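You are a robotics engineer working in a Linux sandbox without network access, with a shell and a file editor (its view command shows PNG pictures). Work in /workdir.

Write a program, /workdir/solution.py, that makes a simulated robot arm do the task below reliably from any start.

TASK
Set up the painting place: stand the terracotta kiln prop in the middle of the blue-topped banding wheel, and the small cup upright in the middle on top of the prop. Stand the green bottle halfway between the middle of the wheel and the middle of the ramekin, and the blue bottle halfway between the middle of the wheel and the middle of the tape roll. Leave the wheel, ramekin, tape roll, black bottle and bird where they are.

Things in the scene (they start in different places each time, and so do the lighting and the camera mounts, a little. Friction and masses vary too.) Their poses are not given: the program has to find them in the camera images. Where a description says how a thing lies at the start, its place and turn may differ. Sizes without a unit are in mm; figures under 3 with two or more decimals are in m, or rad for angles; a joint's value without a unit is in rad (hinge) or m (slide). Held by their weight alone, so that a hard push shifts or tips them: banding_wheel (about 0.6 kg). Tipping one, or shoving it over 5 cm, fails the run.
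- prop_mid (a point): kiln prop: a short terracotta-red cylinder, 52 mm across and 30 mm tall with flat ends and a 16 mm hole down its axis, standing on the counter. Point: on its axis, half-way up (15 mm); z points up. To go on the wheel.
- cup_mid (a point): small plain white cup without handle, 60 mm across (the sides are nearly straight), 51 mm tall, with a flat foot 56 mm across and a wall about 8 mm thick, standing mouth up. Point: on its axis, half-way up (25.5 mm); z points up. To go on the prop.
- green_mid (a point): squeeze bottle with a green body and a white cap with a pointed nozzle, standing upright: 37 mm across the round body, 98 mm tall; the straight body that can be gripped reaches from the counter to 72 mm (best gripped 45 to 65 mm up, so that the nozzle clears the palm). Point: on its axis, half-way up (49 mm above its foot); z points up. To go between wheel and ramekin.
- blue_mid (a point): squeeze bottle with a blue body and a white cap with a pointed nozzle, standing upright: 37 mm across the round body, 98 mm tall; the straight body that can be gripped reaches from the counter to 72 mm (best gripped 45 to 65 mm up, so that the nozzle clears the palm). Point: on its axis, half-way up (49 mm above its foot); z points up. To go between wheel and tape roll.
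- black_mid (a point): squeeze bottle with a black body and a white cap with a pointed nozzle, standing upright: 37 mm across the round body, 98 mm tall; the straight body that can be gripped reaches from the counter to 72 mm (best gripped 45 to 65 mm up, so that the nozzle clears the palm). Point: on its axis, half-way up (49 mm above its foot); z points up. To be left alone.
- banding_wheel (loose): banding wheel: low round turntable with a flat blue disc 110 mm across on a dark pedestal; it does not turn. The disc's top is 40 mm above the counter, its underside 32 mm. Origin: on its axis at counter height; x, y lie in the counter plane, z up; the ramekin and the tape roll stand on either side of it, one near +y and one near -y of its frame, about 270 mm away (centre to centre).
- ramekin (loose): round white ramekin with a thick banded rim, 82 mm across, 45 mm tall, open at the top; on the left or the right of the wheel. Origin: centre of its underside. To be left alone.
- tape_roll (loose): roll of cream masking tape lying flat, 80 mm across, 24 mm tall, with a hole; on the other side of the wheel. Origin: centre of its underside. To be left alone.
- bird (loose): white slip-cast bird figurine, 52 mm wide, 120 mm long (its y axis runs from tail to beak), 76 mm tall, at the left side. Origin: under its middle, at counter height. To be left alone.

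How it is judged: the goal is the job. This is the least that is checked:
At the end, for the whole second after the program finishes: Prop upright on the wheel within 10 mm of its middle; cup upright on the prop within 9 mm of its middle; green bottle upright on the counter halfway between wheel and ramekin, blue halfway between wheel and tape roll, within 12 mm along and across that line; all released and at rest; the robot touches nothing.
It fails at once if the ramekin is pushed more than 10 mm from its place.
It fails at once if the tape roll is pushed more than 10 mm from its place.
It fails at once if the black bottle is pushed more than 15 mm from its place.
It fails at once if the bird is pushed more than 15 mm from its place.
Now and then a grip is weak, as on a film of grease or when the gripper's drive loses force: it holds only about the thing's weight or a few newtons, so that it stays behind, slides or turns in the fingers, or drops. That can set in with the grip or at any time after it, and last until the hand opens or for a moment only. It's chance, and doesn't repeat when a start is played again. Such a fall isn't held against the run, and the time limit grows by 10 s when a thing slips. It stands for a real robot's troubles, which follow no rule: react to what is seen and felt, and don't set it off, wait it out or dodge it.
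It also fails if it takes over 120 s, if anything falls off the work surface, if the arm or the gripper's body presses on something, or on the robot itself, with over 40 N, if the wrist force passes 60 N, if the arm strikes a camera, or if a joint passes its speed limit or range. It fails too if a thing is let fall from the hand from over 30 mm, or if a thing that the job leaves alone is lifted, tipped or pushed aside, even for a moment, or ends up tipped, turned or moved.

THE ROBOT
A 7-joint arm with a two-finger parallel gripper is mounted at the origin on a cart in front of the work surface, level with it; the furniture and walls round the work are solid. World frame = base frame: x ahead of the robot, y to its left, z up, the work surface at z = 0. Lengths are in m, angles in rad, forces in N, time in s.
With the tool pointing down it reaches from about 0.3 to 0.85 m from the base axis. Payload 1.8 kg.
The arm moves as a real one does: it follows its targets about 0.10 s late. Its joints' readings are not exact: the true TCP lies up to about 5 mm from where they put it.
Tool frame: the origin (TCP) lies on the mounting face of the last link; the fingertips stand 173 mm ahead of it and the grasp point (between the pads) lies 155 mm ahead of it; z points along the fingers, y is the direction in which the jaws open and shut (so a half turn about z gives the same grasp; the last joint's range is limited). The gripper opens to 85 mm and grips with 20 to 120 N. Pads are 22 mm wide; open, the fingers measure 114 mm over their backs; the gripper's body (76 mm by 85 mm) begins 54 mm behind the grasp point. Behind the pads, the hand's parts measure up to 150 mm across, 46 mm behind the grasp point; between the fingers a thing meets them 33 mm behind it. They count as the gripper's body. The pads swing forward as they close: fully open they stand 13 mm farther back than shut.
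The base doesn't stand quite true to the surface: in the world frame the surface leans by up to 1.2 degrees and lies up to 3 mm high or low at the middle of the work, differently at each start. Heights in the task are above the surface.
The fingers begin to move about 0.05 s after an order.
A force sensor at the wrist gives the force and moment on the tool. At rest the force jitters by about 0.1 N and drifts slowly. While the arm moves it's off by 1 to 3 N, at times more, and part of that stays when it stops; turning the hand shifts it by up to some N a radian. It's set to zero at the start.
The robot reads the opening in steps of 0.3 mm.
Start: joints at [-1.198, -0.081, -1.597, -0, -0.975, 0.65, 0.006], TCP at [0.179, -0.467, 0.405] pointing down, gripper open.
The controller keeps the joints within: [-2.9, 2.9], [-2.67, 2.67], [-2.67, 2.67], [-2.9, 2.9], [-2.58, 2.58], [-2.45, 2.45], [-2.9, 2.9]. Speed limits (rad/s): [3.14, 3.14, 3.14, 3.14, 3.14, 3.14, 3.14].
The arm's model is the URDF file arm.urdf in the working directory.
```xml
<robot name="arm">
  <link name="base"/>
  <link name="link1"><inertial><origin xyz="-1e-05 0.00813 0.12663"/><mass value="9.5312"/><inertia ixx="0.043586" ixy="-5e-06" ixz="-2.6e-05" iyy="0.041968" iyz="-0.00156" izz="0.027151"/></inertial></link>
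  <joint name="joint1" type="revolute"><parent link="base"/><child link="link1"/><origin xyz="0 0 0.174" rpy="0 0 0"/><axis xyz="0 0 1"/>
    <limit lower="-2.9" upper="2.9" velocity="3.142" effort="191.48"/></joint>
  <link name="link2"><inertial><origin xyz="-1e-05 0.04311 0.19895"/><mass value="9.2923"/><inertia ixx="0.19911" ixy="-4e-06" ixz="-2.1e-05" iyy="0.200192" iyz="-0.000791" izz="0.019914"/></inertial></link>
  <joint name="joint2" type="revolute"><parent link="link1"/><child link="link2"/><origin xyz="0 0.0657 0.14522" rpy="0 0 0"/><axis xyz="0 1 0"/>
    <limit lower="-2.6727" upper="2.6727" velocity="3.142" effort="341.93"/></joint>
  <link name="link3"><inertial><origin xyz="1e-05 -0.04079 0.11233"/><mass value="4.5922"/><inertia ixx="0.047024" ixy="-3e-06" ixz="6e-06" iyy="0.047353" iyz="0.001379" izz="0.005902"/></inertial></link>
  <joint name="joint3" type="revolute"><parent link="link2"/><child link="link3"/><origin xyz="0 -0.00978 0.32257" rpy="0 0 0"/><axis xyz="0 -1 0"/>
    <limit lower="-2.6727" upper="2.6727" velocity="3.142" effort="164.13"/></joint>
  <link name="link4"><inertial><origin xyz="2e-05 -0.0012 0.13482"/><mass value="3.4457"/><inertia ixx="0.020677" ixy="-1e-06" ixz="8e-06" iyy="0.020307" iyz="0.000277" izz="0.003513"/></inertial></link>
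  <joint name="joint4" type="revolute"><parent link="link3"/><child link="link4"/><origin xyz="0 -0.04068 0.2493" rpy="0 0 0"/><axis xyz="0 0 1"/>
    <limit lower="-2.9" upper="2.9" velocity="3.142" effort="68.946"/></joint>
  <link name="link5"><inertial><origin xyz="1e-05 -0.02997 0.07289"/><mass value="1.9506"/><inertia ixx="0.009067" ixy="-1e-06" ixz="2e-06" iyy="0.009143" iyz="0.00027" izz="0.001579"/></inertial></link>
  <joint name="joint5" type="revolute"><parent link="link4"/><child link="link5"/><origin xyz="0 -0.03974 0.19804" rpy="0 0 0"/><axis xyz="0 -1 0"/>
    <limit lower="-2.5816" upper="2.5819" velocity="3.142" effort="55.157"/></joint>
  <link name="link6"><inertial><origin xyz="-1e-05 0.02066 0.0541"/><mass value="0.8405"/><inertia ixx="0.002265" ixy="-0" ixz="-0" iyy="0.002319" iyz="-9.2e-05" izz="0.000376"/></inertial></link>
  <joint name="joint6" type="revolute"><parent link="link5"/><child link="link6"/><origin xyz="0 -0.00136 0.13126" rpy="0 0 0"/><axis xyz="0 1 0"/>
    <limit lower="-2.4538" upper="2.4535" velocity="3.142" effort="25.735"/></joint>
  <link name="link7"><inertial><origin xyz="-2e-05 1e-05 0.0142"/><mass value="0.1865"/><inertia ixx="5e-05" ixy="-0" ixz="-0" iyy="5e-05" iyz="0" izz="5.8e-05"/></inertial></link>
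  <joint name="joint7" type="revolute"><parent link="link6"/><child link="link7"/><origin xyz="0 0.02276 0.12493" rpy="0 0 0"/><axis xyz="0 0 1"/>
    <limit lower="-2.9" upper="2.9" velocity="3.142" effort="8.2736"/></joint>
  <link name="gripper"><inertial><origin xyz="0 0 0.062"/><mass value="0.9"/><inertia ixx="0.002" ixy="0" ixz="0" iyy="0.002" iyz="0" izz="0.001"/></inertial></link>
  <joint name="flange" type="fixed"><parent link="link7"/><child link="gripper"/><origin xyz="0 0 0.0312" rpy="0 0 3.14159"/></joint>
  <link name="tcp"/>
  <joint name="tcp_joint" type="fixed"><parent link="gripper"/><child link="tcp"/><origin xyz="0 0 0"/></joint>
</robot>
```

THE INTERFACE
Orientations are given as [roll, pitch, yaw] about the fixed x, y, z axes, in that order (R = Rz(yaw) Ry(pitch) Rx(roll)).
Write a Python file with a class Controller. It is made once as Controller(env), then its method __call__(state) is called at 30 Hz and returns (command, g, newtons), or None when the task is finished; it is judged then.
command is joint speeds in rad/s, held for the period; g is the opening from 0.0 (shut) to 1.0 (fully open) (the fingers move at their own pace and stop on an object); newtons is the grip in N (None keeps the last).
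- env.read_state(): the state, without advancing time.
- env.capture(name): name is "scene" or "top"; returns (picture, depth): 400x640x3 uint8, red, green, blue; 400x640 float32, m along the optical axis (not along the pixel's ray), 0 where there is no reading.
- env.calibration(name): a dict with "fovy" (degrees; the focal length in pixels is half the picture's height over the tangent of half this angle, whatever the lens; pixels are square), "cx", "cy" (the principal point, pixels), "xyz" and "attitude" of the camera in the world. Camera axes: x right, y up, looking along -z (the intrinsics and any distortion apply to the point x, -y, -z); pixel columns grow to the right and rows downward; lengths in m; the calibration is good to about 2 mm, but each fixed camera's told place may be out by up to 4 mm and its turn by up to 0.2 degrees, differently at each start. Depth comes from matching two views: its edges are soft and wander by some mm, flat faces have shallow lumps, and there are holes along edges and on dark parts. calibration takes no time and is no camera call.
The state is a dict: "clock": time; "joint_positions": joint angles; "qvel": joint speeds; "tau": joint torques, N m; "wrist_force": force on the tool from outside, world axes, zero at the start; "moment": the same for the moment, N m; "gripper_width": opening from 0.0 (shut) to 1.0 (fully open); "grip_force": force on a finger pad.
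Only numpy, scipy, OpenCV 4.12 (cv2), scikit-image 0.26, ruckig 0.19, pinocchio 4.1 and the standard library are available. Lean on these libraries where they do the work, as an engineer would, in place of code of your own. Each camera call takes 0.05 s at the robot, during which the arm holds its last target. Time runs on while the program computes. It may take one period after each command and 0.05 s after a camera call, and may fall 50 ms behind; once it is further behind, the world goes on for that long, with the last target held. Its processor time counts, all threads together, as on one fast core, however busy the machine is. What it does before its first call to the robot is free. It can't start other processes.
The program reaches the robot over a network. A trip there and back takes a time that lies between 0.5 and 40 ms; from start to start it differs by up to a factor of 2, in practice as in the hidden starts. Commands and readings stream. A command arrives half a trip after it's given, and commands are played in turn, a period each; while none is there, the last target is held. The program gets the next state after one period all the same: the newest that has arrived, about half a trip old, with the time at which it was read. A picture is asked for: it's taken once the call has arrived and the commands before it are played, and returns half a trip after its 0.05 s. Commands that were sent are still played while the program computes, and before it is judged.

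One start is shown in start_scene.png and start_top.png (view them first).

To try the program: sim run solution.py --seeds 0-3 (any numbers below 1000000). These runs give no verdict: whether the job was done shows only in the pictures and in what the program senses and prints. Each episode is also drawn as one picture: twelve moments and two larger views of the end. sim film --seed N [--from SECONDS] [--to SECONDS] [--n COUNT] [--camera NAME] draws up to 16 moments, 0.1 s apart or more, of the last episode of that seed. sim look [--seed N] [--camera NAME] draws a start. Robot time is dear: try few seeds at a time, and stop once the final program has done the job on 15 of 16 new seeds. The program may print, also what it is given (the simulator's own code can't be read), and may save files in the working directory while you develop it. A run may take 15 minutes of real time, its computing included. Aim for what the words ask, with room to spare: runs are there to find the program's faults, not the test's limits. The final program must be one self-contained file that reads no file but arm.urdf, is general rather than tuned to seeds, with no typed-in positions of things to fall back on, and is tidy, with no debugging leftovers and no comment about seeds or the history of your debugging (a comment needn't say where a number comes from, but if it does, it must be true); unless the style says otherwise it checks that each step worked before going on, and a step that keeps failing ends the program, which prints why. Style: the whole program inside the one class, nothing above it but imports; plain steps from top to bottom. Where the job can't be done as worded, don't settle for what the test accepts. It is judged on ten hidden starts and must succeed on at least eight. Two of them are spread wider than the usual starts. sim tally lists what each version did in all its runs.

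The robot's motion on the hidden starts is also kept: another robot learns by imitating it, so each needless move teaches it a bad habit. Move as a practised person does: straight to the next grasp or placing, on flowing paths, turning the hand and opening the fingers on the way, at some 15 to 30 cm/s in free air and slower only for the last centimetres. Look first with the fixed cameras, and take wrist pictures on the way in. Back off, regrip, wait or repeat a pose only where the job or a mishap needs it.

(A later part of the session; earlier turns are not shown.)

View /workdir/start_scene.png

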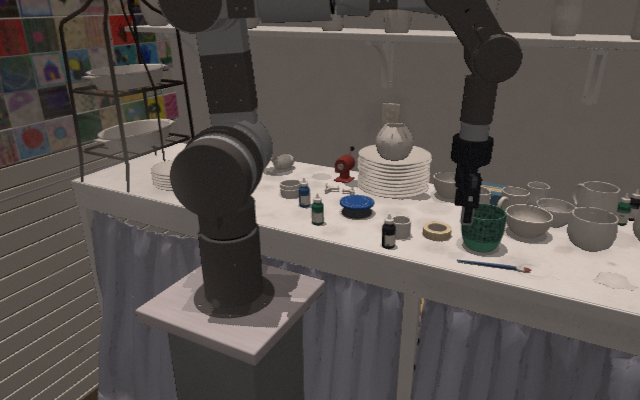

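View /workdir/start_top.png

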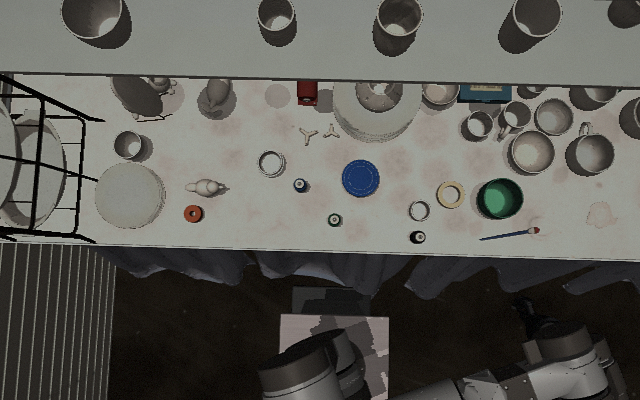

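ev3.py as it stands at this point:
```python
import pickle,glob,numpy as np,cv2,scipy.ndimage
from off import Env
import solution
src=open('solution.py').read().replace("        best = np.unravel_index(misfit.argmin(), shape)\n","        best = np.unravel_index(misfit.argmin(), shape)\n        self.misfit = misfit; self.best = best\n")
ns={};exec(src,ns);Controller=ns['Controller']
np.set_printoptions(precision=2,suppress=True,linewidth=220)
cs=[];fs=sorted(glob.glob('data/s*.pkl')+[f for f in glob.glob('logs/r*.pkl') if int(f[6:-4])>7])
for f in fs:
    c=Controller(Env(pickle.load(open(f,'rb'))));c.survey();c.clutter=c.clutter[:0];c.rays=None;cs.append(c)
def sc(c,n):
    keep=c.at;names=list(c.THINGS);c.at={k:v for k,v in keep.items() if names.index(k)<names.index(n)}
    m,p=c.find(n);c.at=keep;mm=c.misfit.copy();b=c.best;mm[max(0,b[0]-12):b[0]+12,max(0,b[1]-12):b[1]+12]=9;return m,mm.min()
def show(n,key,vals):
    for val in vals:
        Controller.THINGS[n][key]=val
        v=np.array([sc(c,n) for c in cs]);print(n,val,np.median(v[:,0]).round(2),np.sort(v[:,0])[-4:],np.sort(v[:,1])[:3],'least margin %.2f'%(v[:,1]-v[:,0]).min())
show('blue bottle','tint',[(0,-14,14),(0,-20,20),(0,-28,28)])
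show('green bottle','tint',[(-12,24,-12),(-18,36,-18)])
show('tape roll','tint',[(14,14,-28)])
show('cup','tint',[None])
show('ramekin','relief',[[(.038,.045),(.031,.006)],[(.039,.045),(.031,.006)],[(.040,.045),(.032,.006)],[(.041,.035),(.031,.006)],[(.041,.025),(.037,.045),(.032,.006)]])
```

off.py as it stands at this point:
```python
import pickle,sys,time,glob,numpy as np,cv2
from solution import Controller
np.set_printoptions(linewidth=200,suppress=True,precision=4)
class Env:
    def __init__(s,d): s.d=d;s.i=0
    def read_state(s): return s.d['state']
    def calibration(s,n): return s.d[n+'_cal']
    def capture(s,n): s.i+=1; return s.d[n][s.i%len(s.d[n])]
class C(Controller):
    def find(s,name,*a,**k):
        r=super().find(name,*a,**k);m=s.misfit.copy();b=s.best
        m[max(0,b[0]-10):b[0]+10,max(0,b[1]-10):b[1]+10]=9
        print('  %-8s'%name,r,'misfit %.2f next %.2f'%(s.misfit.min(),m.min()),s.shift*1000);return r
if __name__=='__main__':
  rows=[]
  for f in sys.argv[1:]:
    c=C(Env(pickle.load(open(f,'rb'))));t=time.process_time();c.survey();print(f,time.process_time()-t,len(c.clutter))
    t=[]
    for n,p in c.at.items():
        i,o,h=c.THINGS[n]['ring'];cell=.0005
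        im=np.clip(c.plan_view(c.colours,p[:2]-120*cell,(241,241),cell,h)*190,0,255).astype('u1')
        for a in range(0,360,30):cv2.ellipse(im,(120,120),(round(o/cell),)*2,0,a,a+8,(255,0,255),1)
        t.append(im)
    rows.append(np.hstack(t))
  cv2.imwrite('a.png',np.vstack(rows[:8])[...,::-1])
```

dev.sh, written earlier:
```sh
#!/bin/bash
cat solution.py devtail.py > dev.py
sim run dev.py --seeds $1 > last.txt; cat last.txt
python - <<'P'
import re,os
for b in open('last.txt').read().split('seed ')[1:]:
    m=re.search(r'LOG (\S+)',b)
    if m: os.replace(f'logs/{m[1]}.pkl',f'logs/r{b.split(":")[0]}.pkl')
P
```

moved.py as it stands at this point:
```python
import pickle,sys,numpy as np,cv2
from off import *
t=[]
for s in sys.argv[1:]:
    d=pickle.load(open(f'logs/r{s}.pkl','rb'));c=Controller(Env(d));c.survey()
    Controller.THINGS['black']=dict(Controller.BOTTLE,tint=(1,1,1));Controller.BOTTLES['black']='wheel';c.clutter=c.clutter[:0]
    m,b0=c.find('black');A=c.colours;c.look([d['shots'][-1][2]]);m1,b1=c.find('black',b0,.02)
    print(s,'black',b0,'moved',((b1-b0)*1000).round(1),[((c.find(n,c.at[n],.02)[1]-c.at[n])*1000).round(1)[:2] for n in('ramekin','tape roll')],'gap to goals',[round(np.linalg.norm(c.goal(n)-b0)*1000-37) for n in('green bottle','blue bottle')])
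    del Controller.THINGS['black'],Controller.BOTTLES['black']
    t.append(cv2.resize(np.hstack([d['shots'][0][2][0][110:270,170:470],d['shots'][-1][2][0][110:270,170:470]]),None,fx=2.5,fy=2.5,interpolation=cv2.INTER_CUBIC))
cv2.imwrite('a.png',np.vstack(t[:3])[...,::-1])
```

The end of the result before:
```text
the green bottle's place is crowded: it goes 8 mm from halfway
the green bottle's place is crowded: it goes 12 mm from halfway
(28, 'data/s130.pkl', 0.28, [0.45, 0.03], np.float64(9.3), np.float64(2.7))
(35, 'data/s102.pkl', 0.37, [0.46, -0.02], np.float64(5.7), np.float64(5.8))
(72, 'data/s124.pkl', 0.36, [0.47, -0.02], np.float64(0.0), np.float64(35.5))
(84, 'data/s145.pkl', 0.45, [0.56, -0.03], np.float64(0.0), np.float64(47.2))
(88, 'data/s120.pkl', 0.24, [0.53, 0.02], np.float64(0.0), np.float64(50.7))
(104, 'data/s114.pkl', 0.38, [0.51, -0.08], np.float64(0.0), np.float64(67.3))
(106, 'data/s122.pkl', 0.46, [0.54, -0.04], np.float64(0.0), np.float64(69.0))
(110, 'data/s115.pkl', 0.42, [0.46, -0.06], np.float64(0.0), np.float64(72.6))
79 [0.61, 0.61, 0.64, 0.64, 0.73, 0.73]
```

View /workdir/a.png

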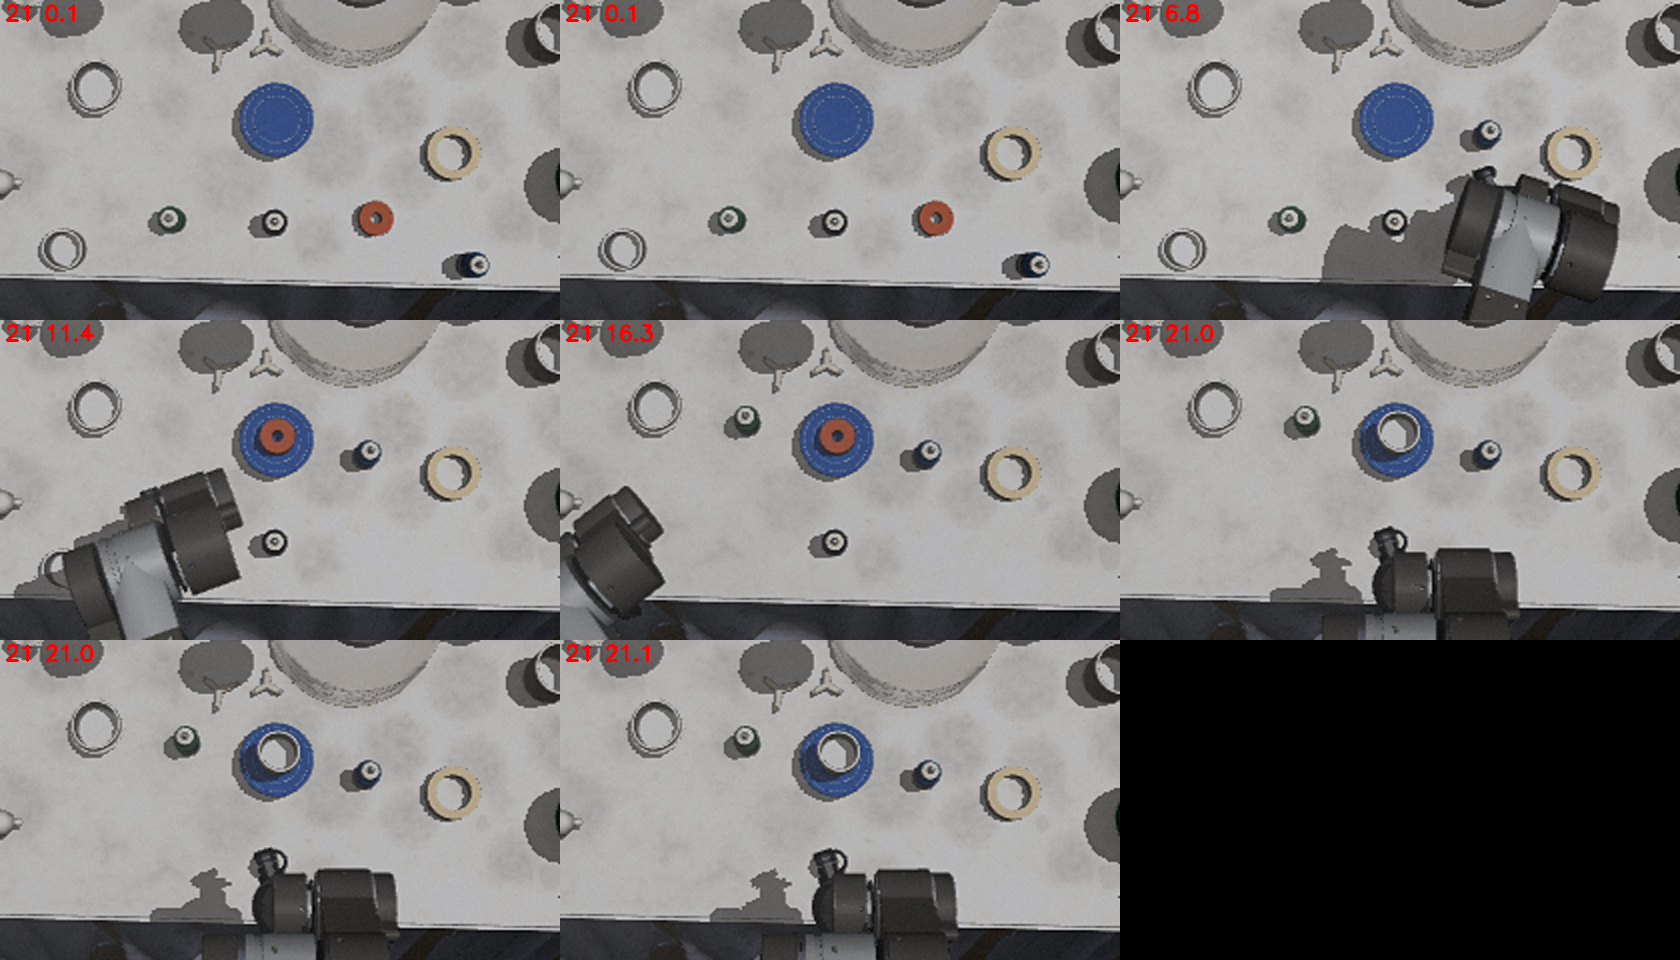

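```bash
cd /workdir; sed -i '/^show(/d' ev3.py; echo "show('black bottle','tint',[None]);show('ramekin','tint',[None])" >> ev3.py; python ev3.py
cat > moved.py <<'E'
import pickle,sys,numpy as np,cv2
from off import *
t=[]
for s in sys.argv[1:]:
    d=pickle.load(open(f'logs/r{s}.pkl','rb'));c=Controller(Env(d));c.survey();c.look([d['shots'][-1][2]])
    print(s,[(n,((c.find(n,c.at[n],.02)[1]-c.at[n])*1000).round(1)[:2]) for n in('black bottle','ramekin','tape roll')],np.linalg.norm(d['at']['green bottle']-c.at['black bottle'])-.037)
    t.append(cv2.resize(np.hstack([d['shots'][0][2][0][110:270,170:470],d['shots'][-1][2][0][110:270,170:470]]),None,fx=2.5,fy=2.5,interpolation=cv2.INTER_CUBIC))
cv2.imwrite('a.png',np.vstack(t[:3])[...,::-1])
E
for s in 130 102; do ./dev.sh $s | grep -v "drawn\|run$\|LOG\|printed"; done; python moved.py 130 102
```

```text
black bottle None 0.38 [0.57 0.61 0.64 0.73] [0.89 0.89 0.91] least margin 0.25
ramekin None 0.42 [0.57 0.58 0.6  0.62] [1.02 1.04 1.08] least margin 0.47
seed 130: ran (26.52 s, 0.69 s of it while the program computed)
  peaks (forces smoothed over 0.04 s; joint_speed as a share of its limit): {'wrist_N': 23.42, 'joint_speed': 0.33}
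    the green bottle's place is crowded: it goes 12 mm from halfway
    4.0 prop grip [0.386 0.193 0.   ] shift [3.5 3. ] room 0.021
    4.3   carry weak [0.45  0.031 0.065] dz -30.2 room 0.022
    the grip on the prop is weak: setting it down
    4.7   carry down [0.389 0.196 0.025] dz 0.0 room 0.021
    5.7 prop grip [ 0.389  0.196 -0.   ] shift [-0.8 -0.7] room 0.022
    7.7   carry down [0.45  0.031 0.065] dz -3.6 room 0.009
          see prop 0.35 [2.5 0.5]
    9.9 cup grip [ 0.514 -0.105  0.   ] shift [-0.2 -0.2] room 0.022
    11.7   carry down [0.452 0.032 0.101] dz -2.9 room 0.022
          see cup 0.36 [2.5 0.5]
    14.5 blue bottle grip [ 0.388 -0.171  0.   ] shift [1.1 1. ] room 0.022
    16.1   carry down [ 0.446 -0.104  0.057] dz -4.2 room 0.022
          see blue bottle 0.30 [ 1.5 -0.5]
    18.9 green bottle grip [ 0.461 -0.338  0.   ] shift [-3.1 -0.6] room 0.021
    22.9   carry down [0.448 0.157 0.057] dz -4.0 room 0.005
          see cup 0.35 [0. 0.]
          see green bottle 0.82 [ 4.  -0.5]
          survey green bottle 0.82
          see green bottle 2.37 [-12.5   8. ]
          fallen? green bottle [(1.46, array([ 0.45, -0.28,  0.  ]), array([-0.1 ,  0.99,  0.  ])), (1.47, array([ 0.459, -0.277,  0.   ]), array([-0.5 ,  0.87,  0.  ]))]
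          see blue bottle 0.24 [0. 0.]
    done: prop seen 2.5 mm off, cup seen 2.5 mm off, green bottle seen 9.7 mm off, blue bottle seen 1.5 mm off
seed 102: ran (22.89 s, 0.23 s of it while the program computed)
  peaks (forces smoothed over 0.04 s; joint_speed as a share of its limit): {'wrist_N': 22.05, 'joint_speed': 0.51}
    the green bottle's place is crowded: it goes 8 mm from halfway
    3.5 prop grip [ 0.546 -0.149  0.   ] shift [-0.2  0.5] room 0.016
    5.3   carry down [ 0.459 -0.02   0.065] dz -2.5 room 0.011
          see prop 6.21 [ -1. -10.]
    7.8 cup grip [0.47  0.095 0.   ] shift [5.8 0.1] room 0.022
    9.5   carry down [ 0.459 -0.02   0.101] dz -2.1 room 0.022
          see cup 0.59 [ 2.5 -0.5]
    12.3 blue bottle grip [0.39  0.233 0.   ] shift [-0.2 -0. ] room 0.022
    14.2   carry down [0.47  0.114 0.057] dz -4.2 room 0.022
          see blue bottle 6.53 [21.5 25. ]
    16.7 green bottle grip [0.4   0.157 0.   ] shift [1.8 1.5] room 0.022
    19.8   carry down [ 0.445 -0.15   0.057] dz -2.2 room 0.007
          see cup 0.52 [0. 0.]
          see green bottle 0.65 [-0.5 -2.5]
          see blue bottle 0.35 [ 1.5 -0.5]
    done: cup seen 2.5 mm off, green bottle seen 5.7 mm off, blue bottle seen 1.5 mm off
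130 [('black bottle', array([0., 0.])), ('ramekin', array([0., 0.])), ('tape roll', array([0., 0.]))] 0.0005000000000000351
102 [('black bottle', array([0., 0.])), ('ramekin', array([0., 0.])), ('tape roll', array([0., 0.]))] 0.004516562959859784
```

```bash
cd /workdir; sed -n '1,64p;365,800p' solution.py; awk 'length>122{print "LONG "FNR}' solution.py; python -m pyflakes solution.py 2>&1 | head
```

```text
import itertools

import cv2
import numpy as np
import pinocchio as pin
from scipy import ndimage
from scipy.interpolate import BPoly
from scipy.spatial.distance import cdist
from scipy.spatial.transform import Rotation, Slerp


class Controller:
    """Sets up the painting place: prop on the wheel, cup on the prop, a bottle on either side.

    Positions are in the counter's frame as the top camera sees it, z being the height above the
    counter. A thing's position is that of its foot, the hand's that of its grasp point.
    The steps are generators that yield one command per period; `job` runs them in turn.
    """

    DT = 1 / 30
    UP = np.array([0.0, 0.0, 1.0])
    START = (-1.198, -0.081, -1.597, 0.0, -0.975, 0.65, 0.006)
    GRASP_POINT = 0.155
    STROKE = 0.085
    GRIP_FORCE = 25.0
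    WEAK_GRIP = 0.85 * GRIP_FORCE
    TOUCH_FORCE = 4.5
    SPEED, TOUCH_SPEED, CLOSING_SPEED = 0.30, 0.025, 0.07
    ACCELERATION, TURN_RATE = 0.9, 1.8
    HALFWAY = 0.012  # how far along or across its line a bottle still counts as halfway
    TRIES = 8

    # radius, height: outer size.
    # relief: (radius, height) steps from the outside in, as the depth picture shows them.
    # ring: (inner radius, outer radius, height) of the coloured or bright ring seen from above.
    # tint: RGB weights that pick out its colour; None for things without colour.
    # grip: height at which it is held. neck: least width at which it can hang in the fingers.
    # tolerance: how far from its goal it may be left; for a bottle, along and across its line.
    BOTTLE = dict(radius=0.0185, height=0.098, relief=[(0.0185, 0.076), (0.012, 0.086)],
                  ring=(0.004, 0.012, 0.086), grip=0.057, neck=0.018, tolerance=0.008)
    THINGS = {
        "wheel": dict(radius=0.055, height=0.040, relief=[(0.055, 0.040)],
                      ring=(0.0, 0.055, 0.040), tint=(0, -8, 8)),
        "prop": dict(radius=0.026, height=0.030, relief=[(0.026, 0.030), (0.008, 0.0)],
                     ring=(0.008, 0.026, 0.030), tint=(7, -7, 0), grip=0.025, neck=0.044, tolerance=0.007),
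        "tape roll": dict(radius=0.040, height=0.024, relief=[(0.039, 0.024), (0.025, 0.0)],
                          ring=(0.026, 0.040, 0.024), tint=(14, 14, -28)),
        "green bottle": dict(BOTTLE, tint=(-18, 36, -18)),
        "blue bottle": dict(BOTTLE, tint=(0, -20, 20)),
        "black bottle": dict(BOTTLE, tint=None),
        "ramekin": dict(radius=0.041, height=0.045, relief=[(0.040, 0.045), (0.032, 0.006)],
                        ring=(0.0325, 0.0365, 0.045), tint=None),
        "cup": dict(radius=0.030, height=0.051, relief=[(0.030, 0.051), (0.022, 0.006)],
                    ring=(0.026, 0.030, 0.051), tint=None, grip=0.031, neck=0.050, tolerance=0.0065),
    }
    # Each bottle to be moved, and the thing that it goes halfway to.
    BOTTLES = {"green bottle": "ramekin", "blue bottle": "tape roll"}
    MOVABLE = ("prop", "cup", *BOTTLES)

    class Stop(Exception):
        """The job can't go on; the message says why."""

    def __init__(self, env):
        self.env = env
            del self.fallen[name]

    def withdraw(self, x):
        """Takes the hand up and back until the top camera sees what stands at x and beyond."""
        end = max(x - 0.17, 0.25) * self.outwards(self.position) + 0.2 * self.UP
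        turn = self.pointing_down(np.zeros(1))[0]
        yield from self.follow(self.route(end, turn, self.opening), turn)

    def take_stock(self):
        """Finds the movable things anew, and watches a fallen one until it has stopped rolling."""
        self.find_again()
        for _ in range(self.TRIES if self.fallen else 0):
            before = dict(self.at)
            yield from self.wait(0.3)
            self.find_again()
            if all(np.linalg.norm(self.at[name] - before[name]) < 0.007 for name in self.fallen):
                break

    # ---------------------------------------------------------------- seeing

    def survey(self):
        """Finds the counter, the things on it and the clutter round them."""
        lens = self.env.calibration("top")
        shots = [self.env.capture("top") for _ in range(3)]
        rows, columns = shots[0][1].shape
        focal = rows / 2 / np.tan(np.radians(lens["fovy"]) / 2)
        self.intrinsics = np.array([[focal, 0, lens["cx"]], [0, focal, lens["cy"]], [0, 0, 1]])
        axes = Rotation.from_euler("xyz", lens["attitude"]).as_matrix() * [1, -1, -1]
        pixels = np.dstack([*np.meshgrid(np.arange(columns), np.arange(rows)), np.ones((rows, columns))])
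        rays = pixels @ (axes @ np.linalg.inv(self.intrinsics)).T

        points = (lens["xyz"] + rays[::3, ::3] * shots[0][1][::3, ::3, None]).reshape(-1, 3)
        points = points[self.in_reach(points[:, 0], points[:, 1]) & (abs(points[:, 2]) < 0.03)]
        design, plane = np.c_[points[:, :2], np.ones(len(points))], np.zeros(3)
        for band in (0.03, 0.012, 0.008, 0.006):
            flat = abs(design @ plane - points[:, 2]) < band
            plane = np.linalg.lstsq(design[flat], points[flat, 2], rcond=None)[0]
        self.edge = np.percentile(points[flat, 0], 1)
        self.lean = Rotation.from_rotvec([plane[1], -plane[0], 0]).as_matrix()
        self.eye = self.lean.T @ (lens["xyz"] - plane[2] * self.UP)
        self.axes = self.lean.T @ axes
        self.rays = np.float32(rays @ self.lean)
        # The camera's height is less sure than the counter's, so the arm trusts only part of the level it reads.
        level = plane @ design[flat].mean(0)
        self.origin = (plane[2] - level + np.clip(0.3 * level, -0.002, 0.002)) * self.UP
        self.position, self.rotation = self.hand_pose(self.q)

        self.look(shots)
        self.clutter = np.zeros((0, 4))
        for name in self.THINGS:
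            misfit, foot = self.find(name)
            if misfit > 1:
                raise self.Stop(f"can't find the {name}")
            self.at[name] = foot
        for name in self.BOTTLES.values():
            if not 0.2 < np.linalg.norm(self.at[name] - self.at["wheel"]) < 0.34:
                raise self.Stop(f"what looks like the {name} doesn't stand beside the wheel")
        self.map_clutter()

    def check_placed(self):
        """Measures the things put down of late, as far as the arm leaves them in view. False if one is gone."""
        names = [name for name in self.MOVABLE if name in self.unchecked and not self.under_cup(name)]
        if names:
            self.look()
        for name in names:
            foot, thing = self.at[name], self.THINGS[name]
            half = thing["radius"] + 0.02
            hidden = self.plan_view(self.heights, foot - half, (21, 21), half / 10, foot[2] + thing["height"]).max() > 0.2
            misfit, foot = self.find(name, foot, 0.02)
            if misfit < (0.7 if hidden else 1):
                self.at[name] = foot
                self.unchecked.remove(name)
            elif not hidden:
                return False
        return True

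    def find_again(self):
        """Finds the movable things anew: where they should be, else on the wheel or the counter, or fallen."""
        self.look([self.env.capture("top") for _ in range(3)])
        for name in ("cup", "prop", *self.BOTTLES):
            if self.under_cup(name):
                continue
            self.unchecked.discard(name)
            finds = [(*self.find(name, self.at[name], 0.02), None)]
            if finds[0][0] > 0.8:
                places = [(None, None), (self.goal("prop"), 0.05)] + [(self.goal("cup"), 0.03)] * (name == "cup")
                finds += [(*self.find(name, *place), None) for place in places] + self.find_fallen(name)
            misfit, self.at[name], axis = min(finds, key=lambda found: found[0])
            if misfit > 1:
                raise self.Stop(f"can't find the {name} any more")
            # The ends of a lying cup or prop look alike: keep the way it was laid, or take the top to face the robot.
            likely = self.fallen.pop(name, -self.at[name])
            if axis is not None:
                self.fallen[name] = -axis if name not in self.BOTTLES and not axis[2] and axis @ likely < 0 else axis

    def under_cup(self, name):
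        """Whether this is the prop, out of sight under the cup."""
        return name == "prop" and self.at["cup"][2] > self.goal("prop")[2]

    @staticmethod
    def in_reach(x, y):
        return (x > 0.3) & (np.hypot(x, y) < 0.85)

    def look(self, shots=None):
        """Takes a top picture and keeps its heights, and its colours relative to the counter's."""
        shots = shots or [self.env.capture("top")]
        depth = sum(shot[1] for shot in shots)
        count = sum(np.float32(shot[1] > 0) for shot in shots)
        nearby = cv2.blur(depth, (5, 5)) / np.maximum(cv2.blur(count, (5, 5)), 1e-6)
        depth = np.where(count > 0, depth / np.maximum(count, 1), nearby)
        self.heights = cv2.medianBlur(np.float32(self.eye[2]) + self.rays[..., 2] * depth, 3)
        picture = sum(np.float32(shot[0]) for shot in shots)
        self.colours = picture / np.median(picture[::4, ::4][abs(self.heights[::4, ::4]) < 0.005], axis=0)

    def plan_view(self, image, corner, shape, cell, height):
        """Resamples a top picture on a level grid whose rows follow x and whose columns follow y."""
        grid = np.c_[[0, cell, 0], [cell, 0, 0], np.r_[corner[:2], height] - self.eye]
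        return cv2.warpPerspective(image, self.intrinsics @ self.axes.T @ grid, shape[::-1],
                                   flags=cv2.INTER_LINEAR | cv2.WARP_INVERSE_MAP)

    @staticmethod
    def offsets(reach, cell):
        """Each cell's x and y from the middle of a square template."""
        steps = np.arange(-round(reach / cell), round(reach / cell) + 1) * cell
        return np.meshgrid(steps, steps, indexing="ij")

    def tint(self, name, colours):
        """How surely, from 0 to 1, each pixel has the thing's colour, or, for a thing without one, none."""
        weights, brightness = self.THINGS[name]["tint"], colours @ np.ones(3, np.float32) + 0.3
        if weights is None:
            return np.clip(2 - 12 * abs(colours[..., 0] - colours[..., 2]) / brightness, 0, 1)
        return np.clip(colours @ np.float32(weights) / brightness, 0, 1)

    def match(self, name, relief, region, tinted, height, near=None, within=None):
        """Slides a template of 3 mm cells over the counter, or round a given place: (misfit, position).

        The template is a relief, compared within a region, and a mask of what has the thing's colour.
        A misfit under 1 counts as a find.
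        """
        cell, pad = 0.003, len(relief) // 2
        corner, shape = np.array([0.3, -0.7]), (170, 467)
        if near is not None:
            corner, shape = near[:2] - within, (round(2 * within / cell) + 1,) * 2
        view = (corner - pad * cell, (shape[0] + 2 * pad, shape[1] + 2 * pad), cell, height)

        step = np.ptp(relief)
        relief = ndimage.gaussian_filter(np.float32(relief), 0.005 / cell)
        heights = np.clip(self.plan_view(self.heights, *view), 0, 0.2)
        squares = cv2.matchTemplate(heights, relief, cv2.TM_SQDIFF, mask=np.float32(region))
        standing_out = np.sqrt(np.mean((relief[region] - relief[0, 0]) ** 2))
        allowed = min(0.65 * standing_out, 0.006 + 0.16 * step)
        misfit = np.sqrt(np.maximum(squares, 0) / region.sum()) / allowed
        tint = self.tint(name, self.plan_view(self.colours, *view))
        misfit += np.maximum(0, 1.2 - 2 * cv2.matchTemplate(tint, np.float32(tinted / tinted.sum()), cv2.TM_CCORR))

        x, y = corner[:, None, None] + np.indices(shape) * cell
        misfit[~self.in_reach(x, y)] = np.inf
        if near is None:
            taken = np.zeros(shape, np.uint8)
            for column in self.obstacles(name):
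                row, place = np.round((column[:2] - corner) / cell).astype(int).tolist()
                cv2.circle(taken, (place, row), round(max(column[2], 0.008) / cell), 1, -1)
            misfit[taken > 0] = np.inf
        best = np.unravel_index(misfit.argmin(), shape)
        return misfit[best], np.array([x[best], y[best], 0.0])

    def find(self, name, near=None, within=None):
        """Looks for the thing upright, on the counter or round a given foot: (misfit, foot)."""
        thing, base = self.THINGS[name], 0.0 if near is None else near[2]
        inner, outer, height = thing["ring"]
        is_bottle = "bottle" in name

        # Roughly, by its relief and colour.
        r = np.hypot(*self.offsets(thing["radius"] + 0.009, 0.003))
        relief = np.full(r.shape, min(base, self.THINGS["wheel"]["height"]))
        for radius, top in thing["relief"]:
            relief[r <= radius] = base + top
        tinted = (r > outer) & (r <= thing["radius"]) if is_bottle else (r < outer) & (relief > base)
        misfit, centre = self.match(name, relief, r <= r[0].min(), tinted, base + height, near, within)

        # Exactly, by the edges of its ring, as depth edges wander.
        cell = 0.0005
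        x, y = self.offsets(0.010, cell)
        r = np.hypot(*self.offsets(outer + 0.004, cell))
        pad = len(r) // 2 + len(x) // 2
        colours = self.plan_view(self.colours, centre - pad * cell, (2 * pad + 1,) * 2, cell, base + height)
        bright = is_bottle or not thing["tint"]
        tone = colours @ np.ones(3, np.float32) if bright else self.tint(name, colours)
        ring = np.float32((r >= inner) & (r <= outer))
        beside = np.float32((r >= inner - 0.004) & (r <= outer + 0.004)) - ring
        contrast = cv2.matchTemplate(tone, ring / ring.sum() - beside / beside.sum(), cv2.TM_CCORR)
        if bright and not is_bottle:
            contrast *= np.exp(-(x**2 + y**2) / (2 * 0.008**2))  # a white rim is faint: favour the rough place
        best = np.unravel_index(contrast.argmax(), contrast.shape)
        return misfit, centre + [x[best], y[best], base]

    def find_fallen(self, name):
        """Looks for the thing lying on the counter, or the cup upside down: a list of (misfit, position, axis)."""
        thing, is_bottle = self.THINGS[name], name in self.BOTTLES
        radius, length = thing["radius"], thing["height"]
        x, y = self.offsets(np.hypot(radius, length / 2) + 0.009, 0.003)
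        sections = [(radius, 0.076), (0.012, 0.086), (0.004, length)] if is_bottle else [(radius, length)]
        finds = []
        for angle in np.radians(np.arange(0, 360 if is_bottle else 180, 12)):
            axis = np.array([np.cos(angle), np.sin(angle), 0.0])
            along, across = x * axis[0] + y * axis[1] + length / 2, abs(y * axis[0] - x * axis[1])
            relief = np.zeros(x.shape)
            for r, end in sections[::-1]:
                part = (along > 0) & (along < end) & (across < r)
                relief[part] = radius + np.sqrt(r**2 - across[part] ** 2)
            region = (abs(along - length / 2) < length / 2 + 0.012) & (across < radius + 0.012)
            # A label may hide the colour of a bottle's lower half.
            tinted = (relief > 0) & ((along > 0.05) & (along < 0.072) if is_bottle else True)
            finds.append((*self.match(name, relief, region, tinted, 1.6 * radius), axis))
        if name == "cup":
            r = np.hypot(x, y)
            finds.append((*self.match(name, length * (r < radius), r < radius + 0.012, r < radius, length), -self.UP))
        return finds

    def map_clutter(self):
        """Keeps all that stands on the counter besides the known things, as columns (x, y, radius, height)."""
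        raised = (self.heights > 0.012) & (self.heights < 0.35)
        points = self.eye + self.rays[raised] * ((self.heights[raised] - self.eye[2]) / self.rays[raised, 2])[:, None]
        keep = self.in_reach(points[:, 0], points[:, 1])
        for name, foot in self.at.items():
            keep &= np.linalg.norm(points[:, :2] - foot[:2], axis=1) > self.THINGS[name]["radius"] + 0.014
        points = points[keep][np.argsort(-points[keep, 2])]
        points = points[np.unique(np.round(points[:, :2] / 0.008), axis=0, return_index=True)[1]]
        # Thin tips and rims read low in the depth picture, so the columns are made taller.
        self.clutter = np.c_[points[:, :2], np.full(len(points), 0.002), points[:, 2] + 0.012]

    # ---------------------------------------------------------------- planning

    def wide(self, name):
        """The opening with which the fingers go round a thing."""
        return min(self.STROKE, 2 * self.THINGS[name]["radius"] + 0.036)

    def is_over(self, point, within=0.012):
        return np.linalg.norm(self.position[:2] - point[:2]) < within

    def obstacles(self, *without):
        """Everything on the counter but the named things, as columns (x, y, radius, height)."""
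        columns = [self.clutter]
        for name, foot in self.at.items():
            radius, height = self.THINGS[name]["radius"], self.THINGS[name]["height"]
            if name in without:
                continue
            if name in self.fallen:
                ends = foot + np.outer([-0.35, 0, 0.35], height * self.fallen[name])
                columns.append([[*end[:2], radius, 2 * radius] for end in ends])
            elif "bottle" in name:
                columns.append([[*foot[:2], r, foot[2] + top] for r, top in self.BOTTLE["relief"] + [(0.005, height)]])
            else:
                columns.append([[*foot[:2], radius, foot[2] + height]])
        return np.vstack(columns)

    def hand_parts(self, opening, held=None, hang=0.0):
        """The hand as upright pucks (x, y, z, radius, half height) about the grasp point, in tool axes."""
        half = opening / 2
        side = [(0, half + 0.006, 0.005, 0.011, 0.012), (0, half + 0.010, -0.022, 0.014, 0.014),
                (0, min(half + 0.020, 0.057), -0.050, 0.019, 0.016), (0, 0.022, -0.052, 0.020, 0.019),
                (0, 0.008, -0.094, 0.041, 0.040)]
        parts = side + [(x, -y, z, r, h) for x, y, z, r, h in side]
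        parts += [(0, 0, -0.17, 0.060, 0.045), (0, 0, -0.28, 0.075, 0.065)]
        if held:
            thing = self.THINGS[held]
            below = thing["grip"] + hang
            parts.append((0, 0, 0, 0.06, 0.06) if held in self.fallen else (0, 0, below / 2, thing["radius"], below / 2))
        return np.array(parts)

    @staticmethod
    def gaps(positions, rotations, parts, columns):
        """Level and upward gaps between the hand and the columns, indexed by pose, part and column."""
        centres = np.float32(positions[:, None] + parts[:, :3] @ rotations.transpose(0, 2, 1))
        low, high = centres[..., :2].min((0, 1)) - 0.11, centres[..., :2].max((0, 1)) + 0.11
        columns = np.float32(columns[((columns[:, :2] > low) & (columns[:, :2] < high)).all(1)])
        x, y, z = centres.transpose(2, 0, 1)[..., None]
        level = np.sqrt((x - columns[:, 0]) ** 2 + (y - columns[:, 1]) ** 2) - columns[:, 2]
        return level - np.float32(parts[:, 3:4]), z - np.float32(parts[:, 4:5]) - columns[:, 3]

    def room(self, name, positions, rotations):
        """For each pose of the hand, open or shut round a thing, its clearance from all else, up to what is ample."""
        positions = np.broadcast_to(positions, (len(rotations), 3))
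        parts = np.vstack([self.hand_parts(self.wide(name)), self.hand_parts(2 * self.THINGS[name]["radius"])])
        level, upward = self.gaps(positions, rotations, parts, self.obstacles(name))
        return np.maximum(level, 2 * upward).min((1, 2), initial=0.022)

    def free_spot(self, name, near):
        """A roomy place for a thing on the counter, close to a point and clear of the goals."""
        spots = np.mgrid[self.edge + 0.08:0.65:0.02, -0.4:0.41:0.02].reshape(2, -1).T
        goals = [[*self.goal(bottle)[:2], 0.02, 0] for bottle in self.BOTTLES if bottle != name]
        columns = np.vstack([self.obstacles(name), goals])
        room = (cdist(spots, columns[:, :2]) - columns[:, 2]).min(1)
        cost = np.linalg.norm(spots - near[:2], axis=1) - 10 * np.minimum(room, 0.075)
        return np.r_[spots[cost.argmin()], 0]

    def pointing_down(self, turns):
        """Rotations of the hand pointing down, with its jaws turned by these angles from how they lie now."""
        yaw = np.arctan2(self.rotation[0, 1], -self.rotation[1, 1])
        return Rotation.from_euler("xz", np.c_[np.full(len(turns), np.pi), yaw + turns]).as_matrix()

    def best_turn(self, name, position, later=None):
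        """The downward rotation with room at a position, and if it can at a later one, for little turning."""
        turns = np.radians(np.arange(-100, 101, 10))
        rotations = self.pointing_down(turns)
        swing = np.arctan2(position[1], position[0]) - np.arctan2(self.position[1], self.position[0])
        last_joint = abs(self.q[6] + swing - turns)
        cost = (0.006 if later is None else 0.003) * abs(turns) + 0.05 * np.maximum(0, last_joint - 2.2)
        cost -= self.room(name, position, rotations)
        if later is not None:
            # Turning a held thing also turns any error in how it sits between the fingers.
            cost += 0.6 * (0.010 * abs(turns[:, None] - turns) - self.room(name, later, rotations)).min(1)
        return rotations[cost.argmin()]

    def best_pose(self, name, options):
        """Of options (position, rotation, extra cost, ...), the roomy and handy one that the arm can reach."""
        positions, rotations, extras = (np.array(column) for column in list(zip(*options))[:3])
        turning = Rotation.from_matrix(rotations @ self.rotation.T).magnitude()
        room = self.room(name, positions, rotations)
        for index in np.argsort(extras + 0.002 * turning - room):
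            if room[index] > -0.004 and self.can_reach(positions[index], rotations[index]):
                return options[index]
        raise self.Stop(f"can't turn the {name} upright from where it lies")

    def can_reach(self, position, rotation):
        """Whether the arm gets to a pose within its joints' ranges, and keeps its wrist clear of its base."""
        q, shares = self.q, np.linspace(0, 1, 30)
        for share, turn in zip(shares, self.turning(rotation, shares)):
            before, q = q, self.solve(self.position + share * (position - self.position), turn, q)
            if (abs(q) > self.model.upperPositionLimit - 0.05 - 0.2 * share).any() or abs(q - before).max() > 0.4:
                return False
        wrist = position - 0.31 * rotation[:, 2]
        return np.linalg.norm(wrist[:2]) > 0.28 and np.linalg.norm(self.hand_pose(q)[0] - position) < 0.002

    def turning(self, rotation, shares):
        """The hand's rotations at these shares of the way to `rotation`, which it has before the end."""
        eased = np.clip(shares / 0.9, 0, 1)
        return Slerp([0, 1], Rotation.from_matrix([self.rotation, rotation]))(eased**2 * (3 - 2 * eased)).as_matrix()

    def line(self, end):
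        """The straight path from here to `end`: rows of (x, y, z, share of the way)."""
        return np.array([[*self.position, 0], [*end, 1]])

    def clear_height(self, name, point):
        """The hand's height at which a held thing is above all that stands close beside it at a point."""
        thing, columns = self.THINGS[name], self.obstacles(name)
        close = cdist(columns[:, :2], [point[:2]])[:, 0] < columns[:, 2] + thing["radius"] + 0.012
        return columns[close, 3].max(initial=0) + thing["grip"]

    def route(self, end, rotation, opening, held=None, hang=0.0):
        """The cheapest arch from here to `end` that clears everything: rows of (x, y, z, share of the way)."""
        start = self.position
        parts, columns = self.hand_parts(max(opening, self.opening), held, hang), self.obstacles(held)
        along = end[:2] - start[:2]
        span = np.linalg.norm(along)
        across = np.array([-along[1], along[0]]) / max(span, 1e-6)
        weights = BPoly(np.eye(6)[:, None], [0, 1])(np.linspace(0, 1, 121))
        shares = weights @ [0, 0, 0.2, 0.8, 1, 1]
        checked = slice(5, -5, 5)
        rotations = self.turning(rotation, shares[checked])
        # The margin shrinks towards either end, where the hand has to come close.
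        margin = np.minimum(0.5 * max(span, 0.15) * np.minimum(shares, 1 - shares)[checked], 0.02)

        # The hand goes straight up and down near a held thing's place, and past a thing between the open fingers.
        if held:
            feet = [max(start[2] + (0 if hang else 0.02), self.clear_height(held, start)),
                    max(end[2] + 0.03, self.clear_height(held, end)) + hang]
        else:
            feet = [columns[cdist(columns[:, :2], [point[:2]])[:, 0] < 0.02, 3].max(initial=point[2])
                    for point in (start, end)]
        rises = [np.arange(0.03 if foot > point[2] else -0.06, 0.22, 0.012) for foot, point in zip(feet, (start, end))]
        first, last = (np.array(list(itertools.product(*rises))) + feet).T
        z = np.column_stack(np.broadcast_arrays(feet[0], first, first, last, last, feet[1])) @ weights.T

        bystanders = columns[cdist(columns[:, :2], [self.at["wheel"][:2]])[:, 0] > 0.02]
        best_cost, best = np.inf, None
        for bow in (0, -0.06, 0.06, -0.12, 0.12):
            xy = start[:2] + np.outer(shares, along) + np.outer(weights @ [0, 0, bow, bow, 0, 0], across)
            level, upward = self.gaps(np.c_[xy[checked], np.zeros(len(margin))], rotations, parts, columns)
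            floor = np.where(level < margin[:, None, None], -upward, 0).max((1, 2), initial=0.03 + hang) + margin
            length = np.hypot(np.linalg.norm(np.diff(xy, axis=0), axis=1), np.diff(z, axis=1)).sum(1)
            cost = length + 0.4 * abs(bow) + 100 * (floor - z[:, checked])[:, margin > 0.002].max(1, initial=0)
            if held:
                # Carry low, over bare counter and away from its edge, where a drop does least harm.
                over_things = (cdist(xy[checked], bystanders[:, :2]) < bystanders[:, 2] + 0.035).any(1).mean()
                cost += 0.5 * z.max(1) + span * over_things + 5 * max(0, self.edge + 0.06 - xy[:, 0].mean())
            if cost.min() < best_cost:
                best_cost, best = cost.min(), np.c_[xy, z[cost.argmin()], shares]
            if not held and best_cost < 1.25 * length.min():
                break
        return np.vstack([[*start, 0], best, [*end, 1]])

    # ---------------------------------------------------------------- moving

    def width(self):
        return self.state["gripper_width"] * self.STROKE

    @staticmethod
    def outwards(point):
        """The level direction from the base axis to a point."""
        return np.r_[point[:2], 0] / np.linalg.norm(point[:2])

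    def shortfall(self, point):
        """How far short of where the joints put it the grasp point stays, as fitted to grips and placings."""
        return (0.011 - 0.011 * np.linalg.norm(point[:2])) * self.outwards(point)

    def hand_pose(self, q):
        pin.framesForwardKinematics(self.model, self.data, np.asarray(q))
        frame = self.data.oMf[self.tcp]
        grasp = frame.translation + frame.rotation[:, 2] * self.GRASP_POINT
        grasp -= self.shortfall(grasp)
        return self.lean.T @ (grasp - self.origin), self.lean.T @ frame.rotation

    def solve(self, position, rotation, q):
        """Joint angles near q for a hand pose, with the spare freedom drifting to the start posture."""
        rotation = self.lean @ rotation
        grasp = self.lean @ position + self.origin
        flange = grasp + self.shortfall(grasp) - rotation[:, 2] * self.GRASP_POINT
        for _ in range(3):
            jacobian = pin.computeFrameJacobian(self.model, self.data, q, self.tcp, pin.LOCAL_WORLD_ALIGNED)
            frame = pin.updateFramePlacement(self.model, self.data, self.tcp)
            error = np.r_[flange - frame.translation, pin.log3(rotation @ frame.rotation.T)]
            drift = 0.01 * (self.START - q) * [0, 1, 1, 1, 1, 1, 0]
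            damped = jacobian @ jacobian.T + 1e-5 * np.eye(6)
            q = q + drift + jacobian.T @ np.linalg.solve(damped, error - jacobian @ drift)
        return q

    def command(self, position=None, rotation=None):
        """One period's command: to the given hand pose, or holding still."""
        speeds, self.advance = np.zeros(7), np.zeros(3)
        if position is not None:
            self.advance, self.position, self.rotation = position - self.position, position, rotation
            speeds = (self.solve(position, rotation, self.q) - self.q) / self.DT
            speeds /= max(1, abs(speeds).max() / 2.5)
            self.q = self.q + speeds * self.DT
        return speeds, self.opening / self.STROKE, self.GRIP_FORCE
```

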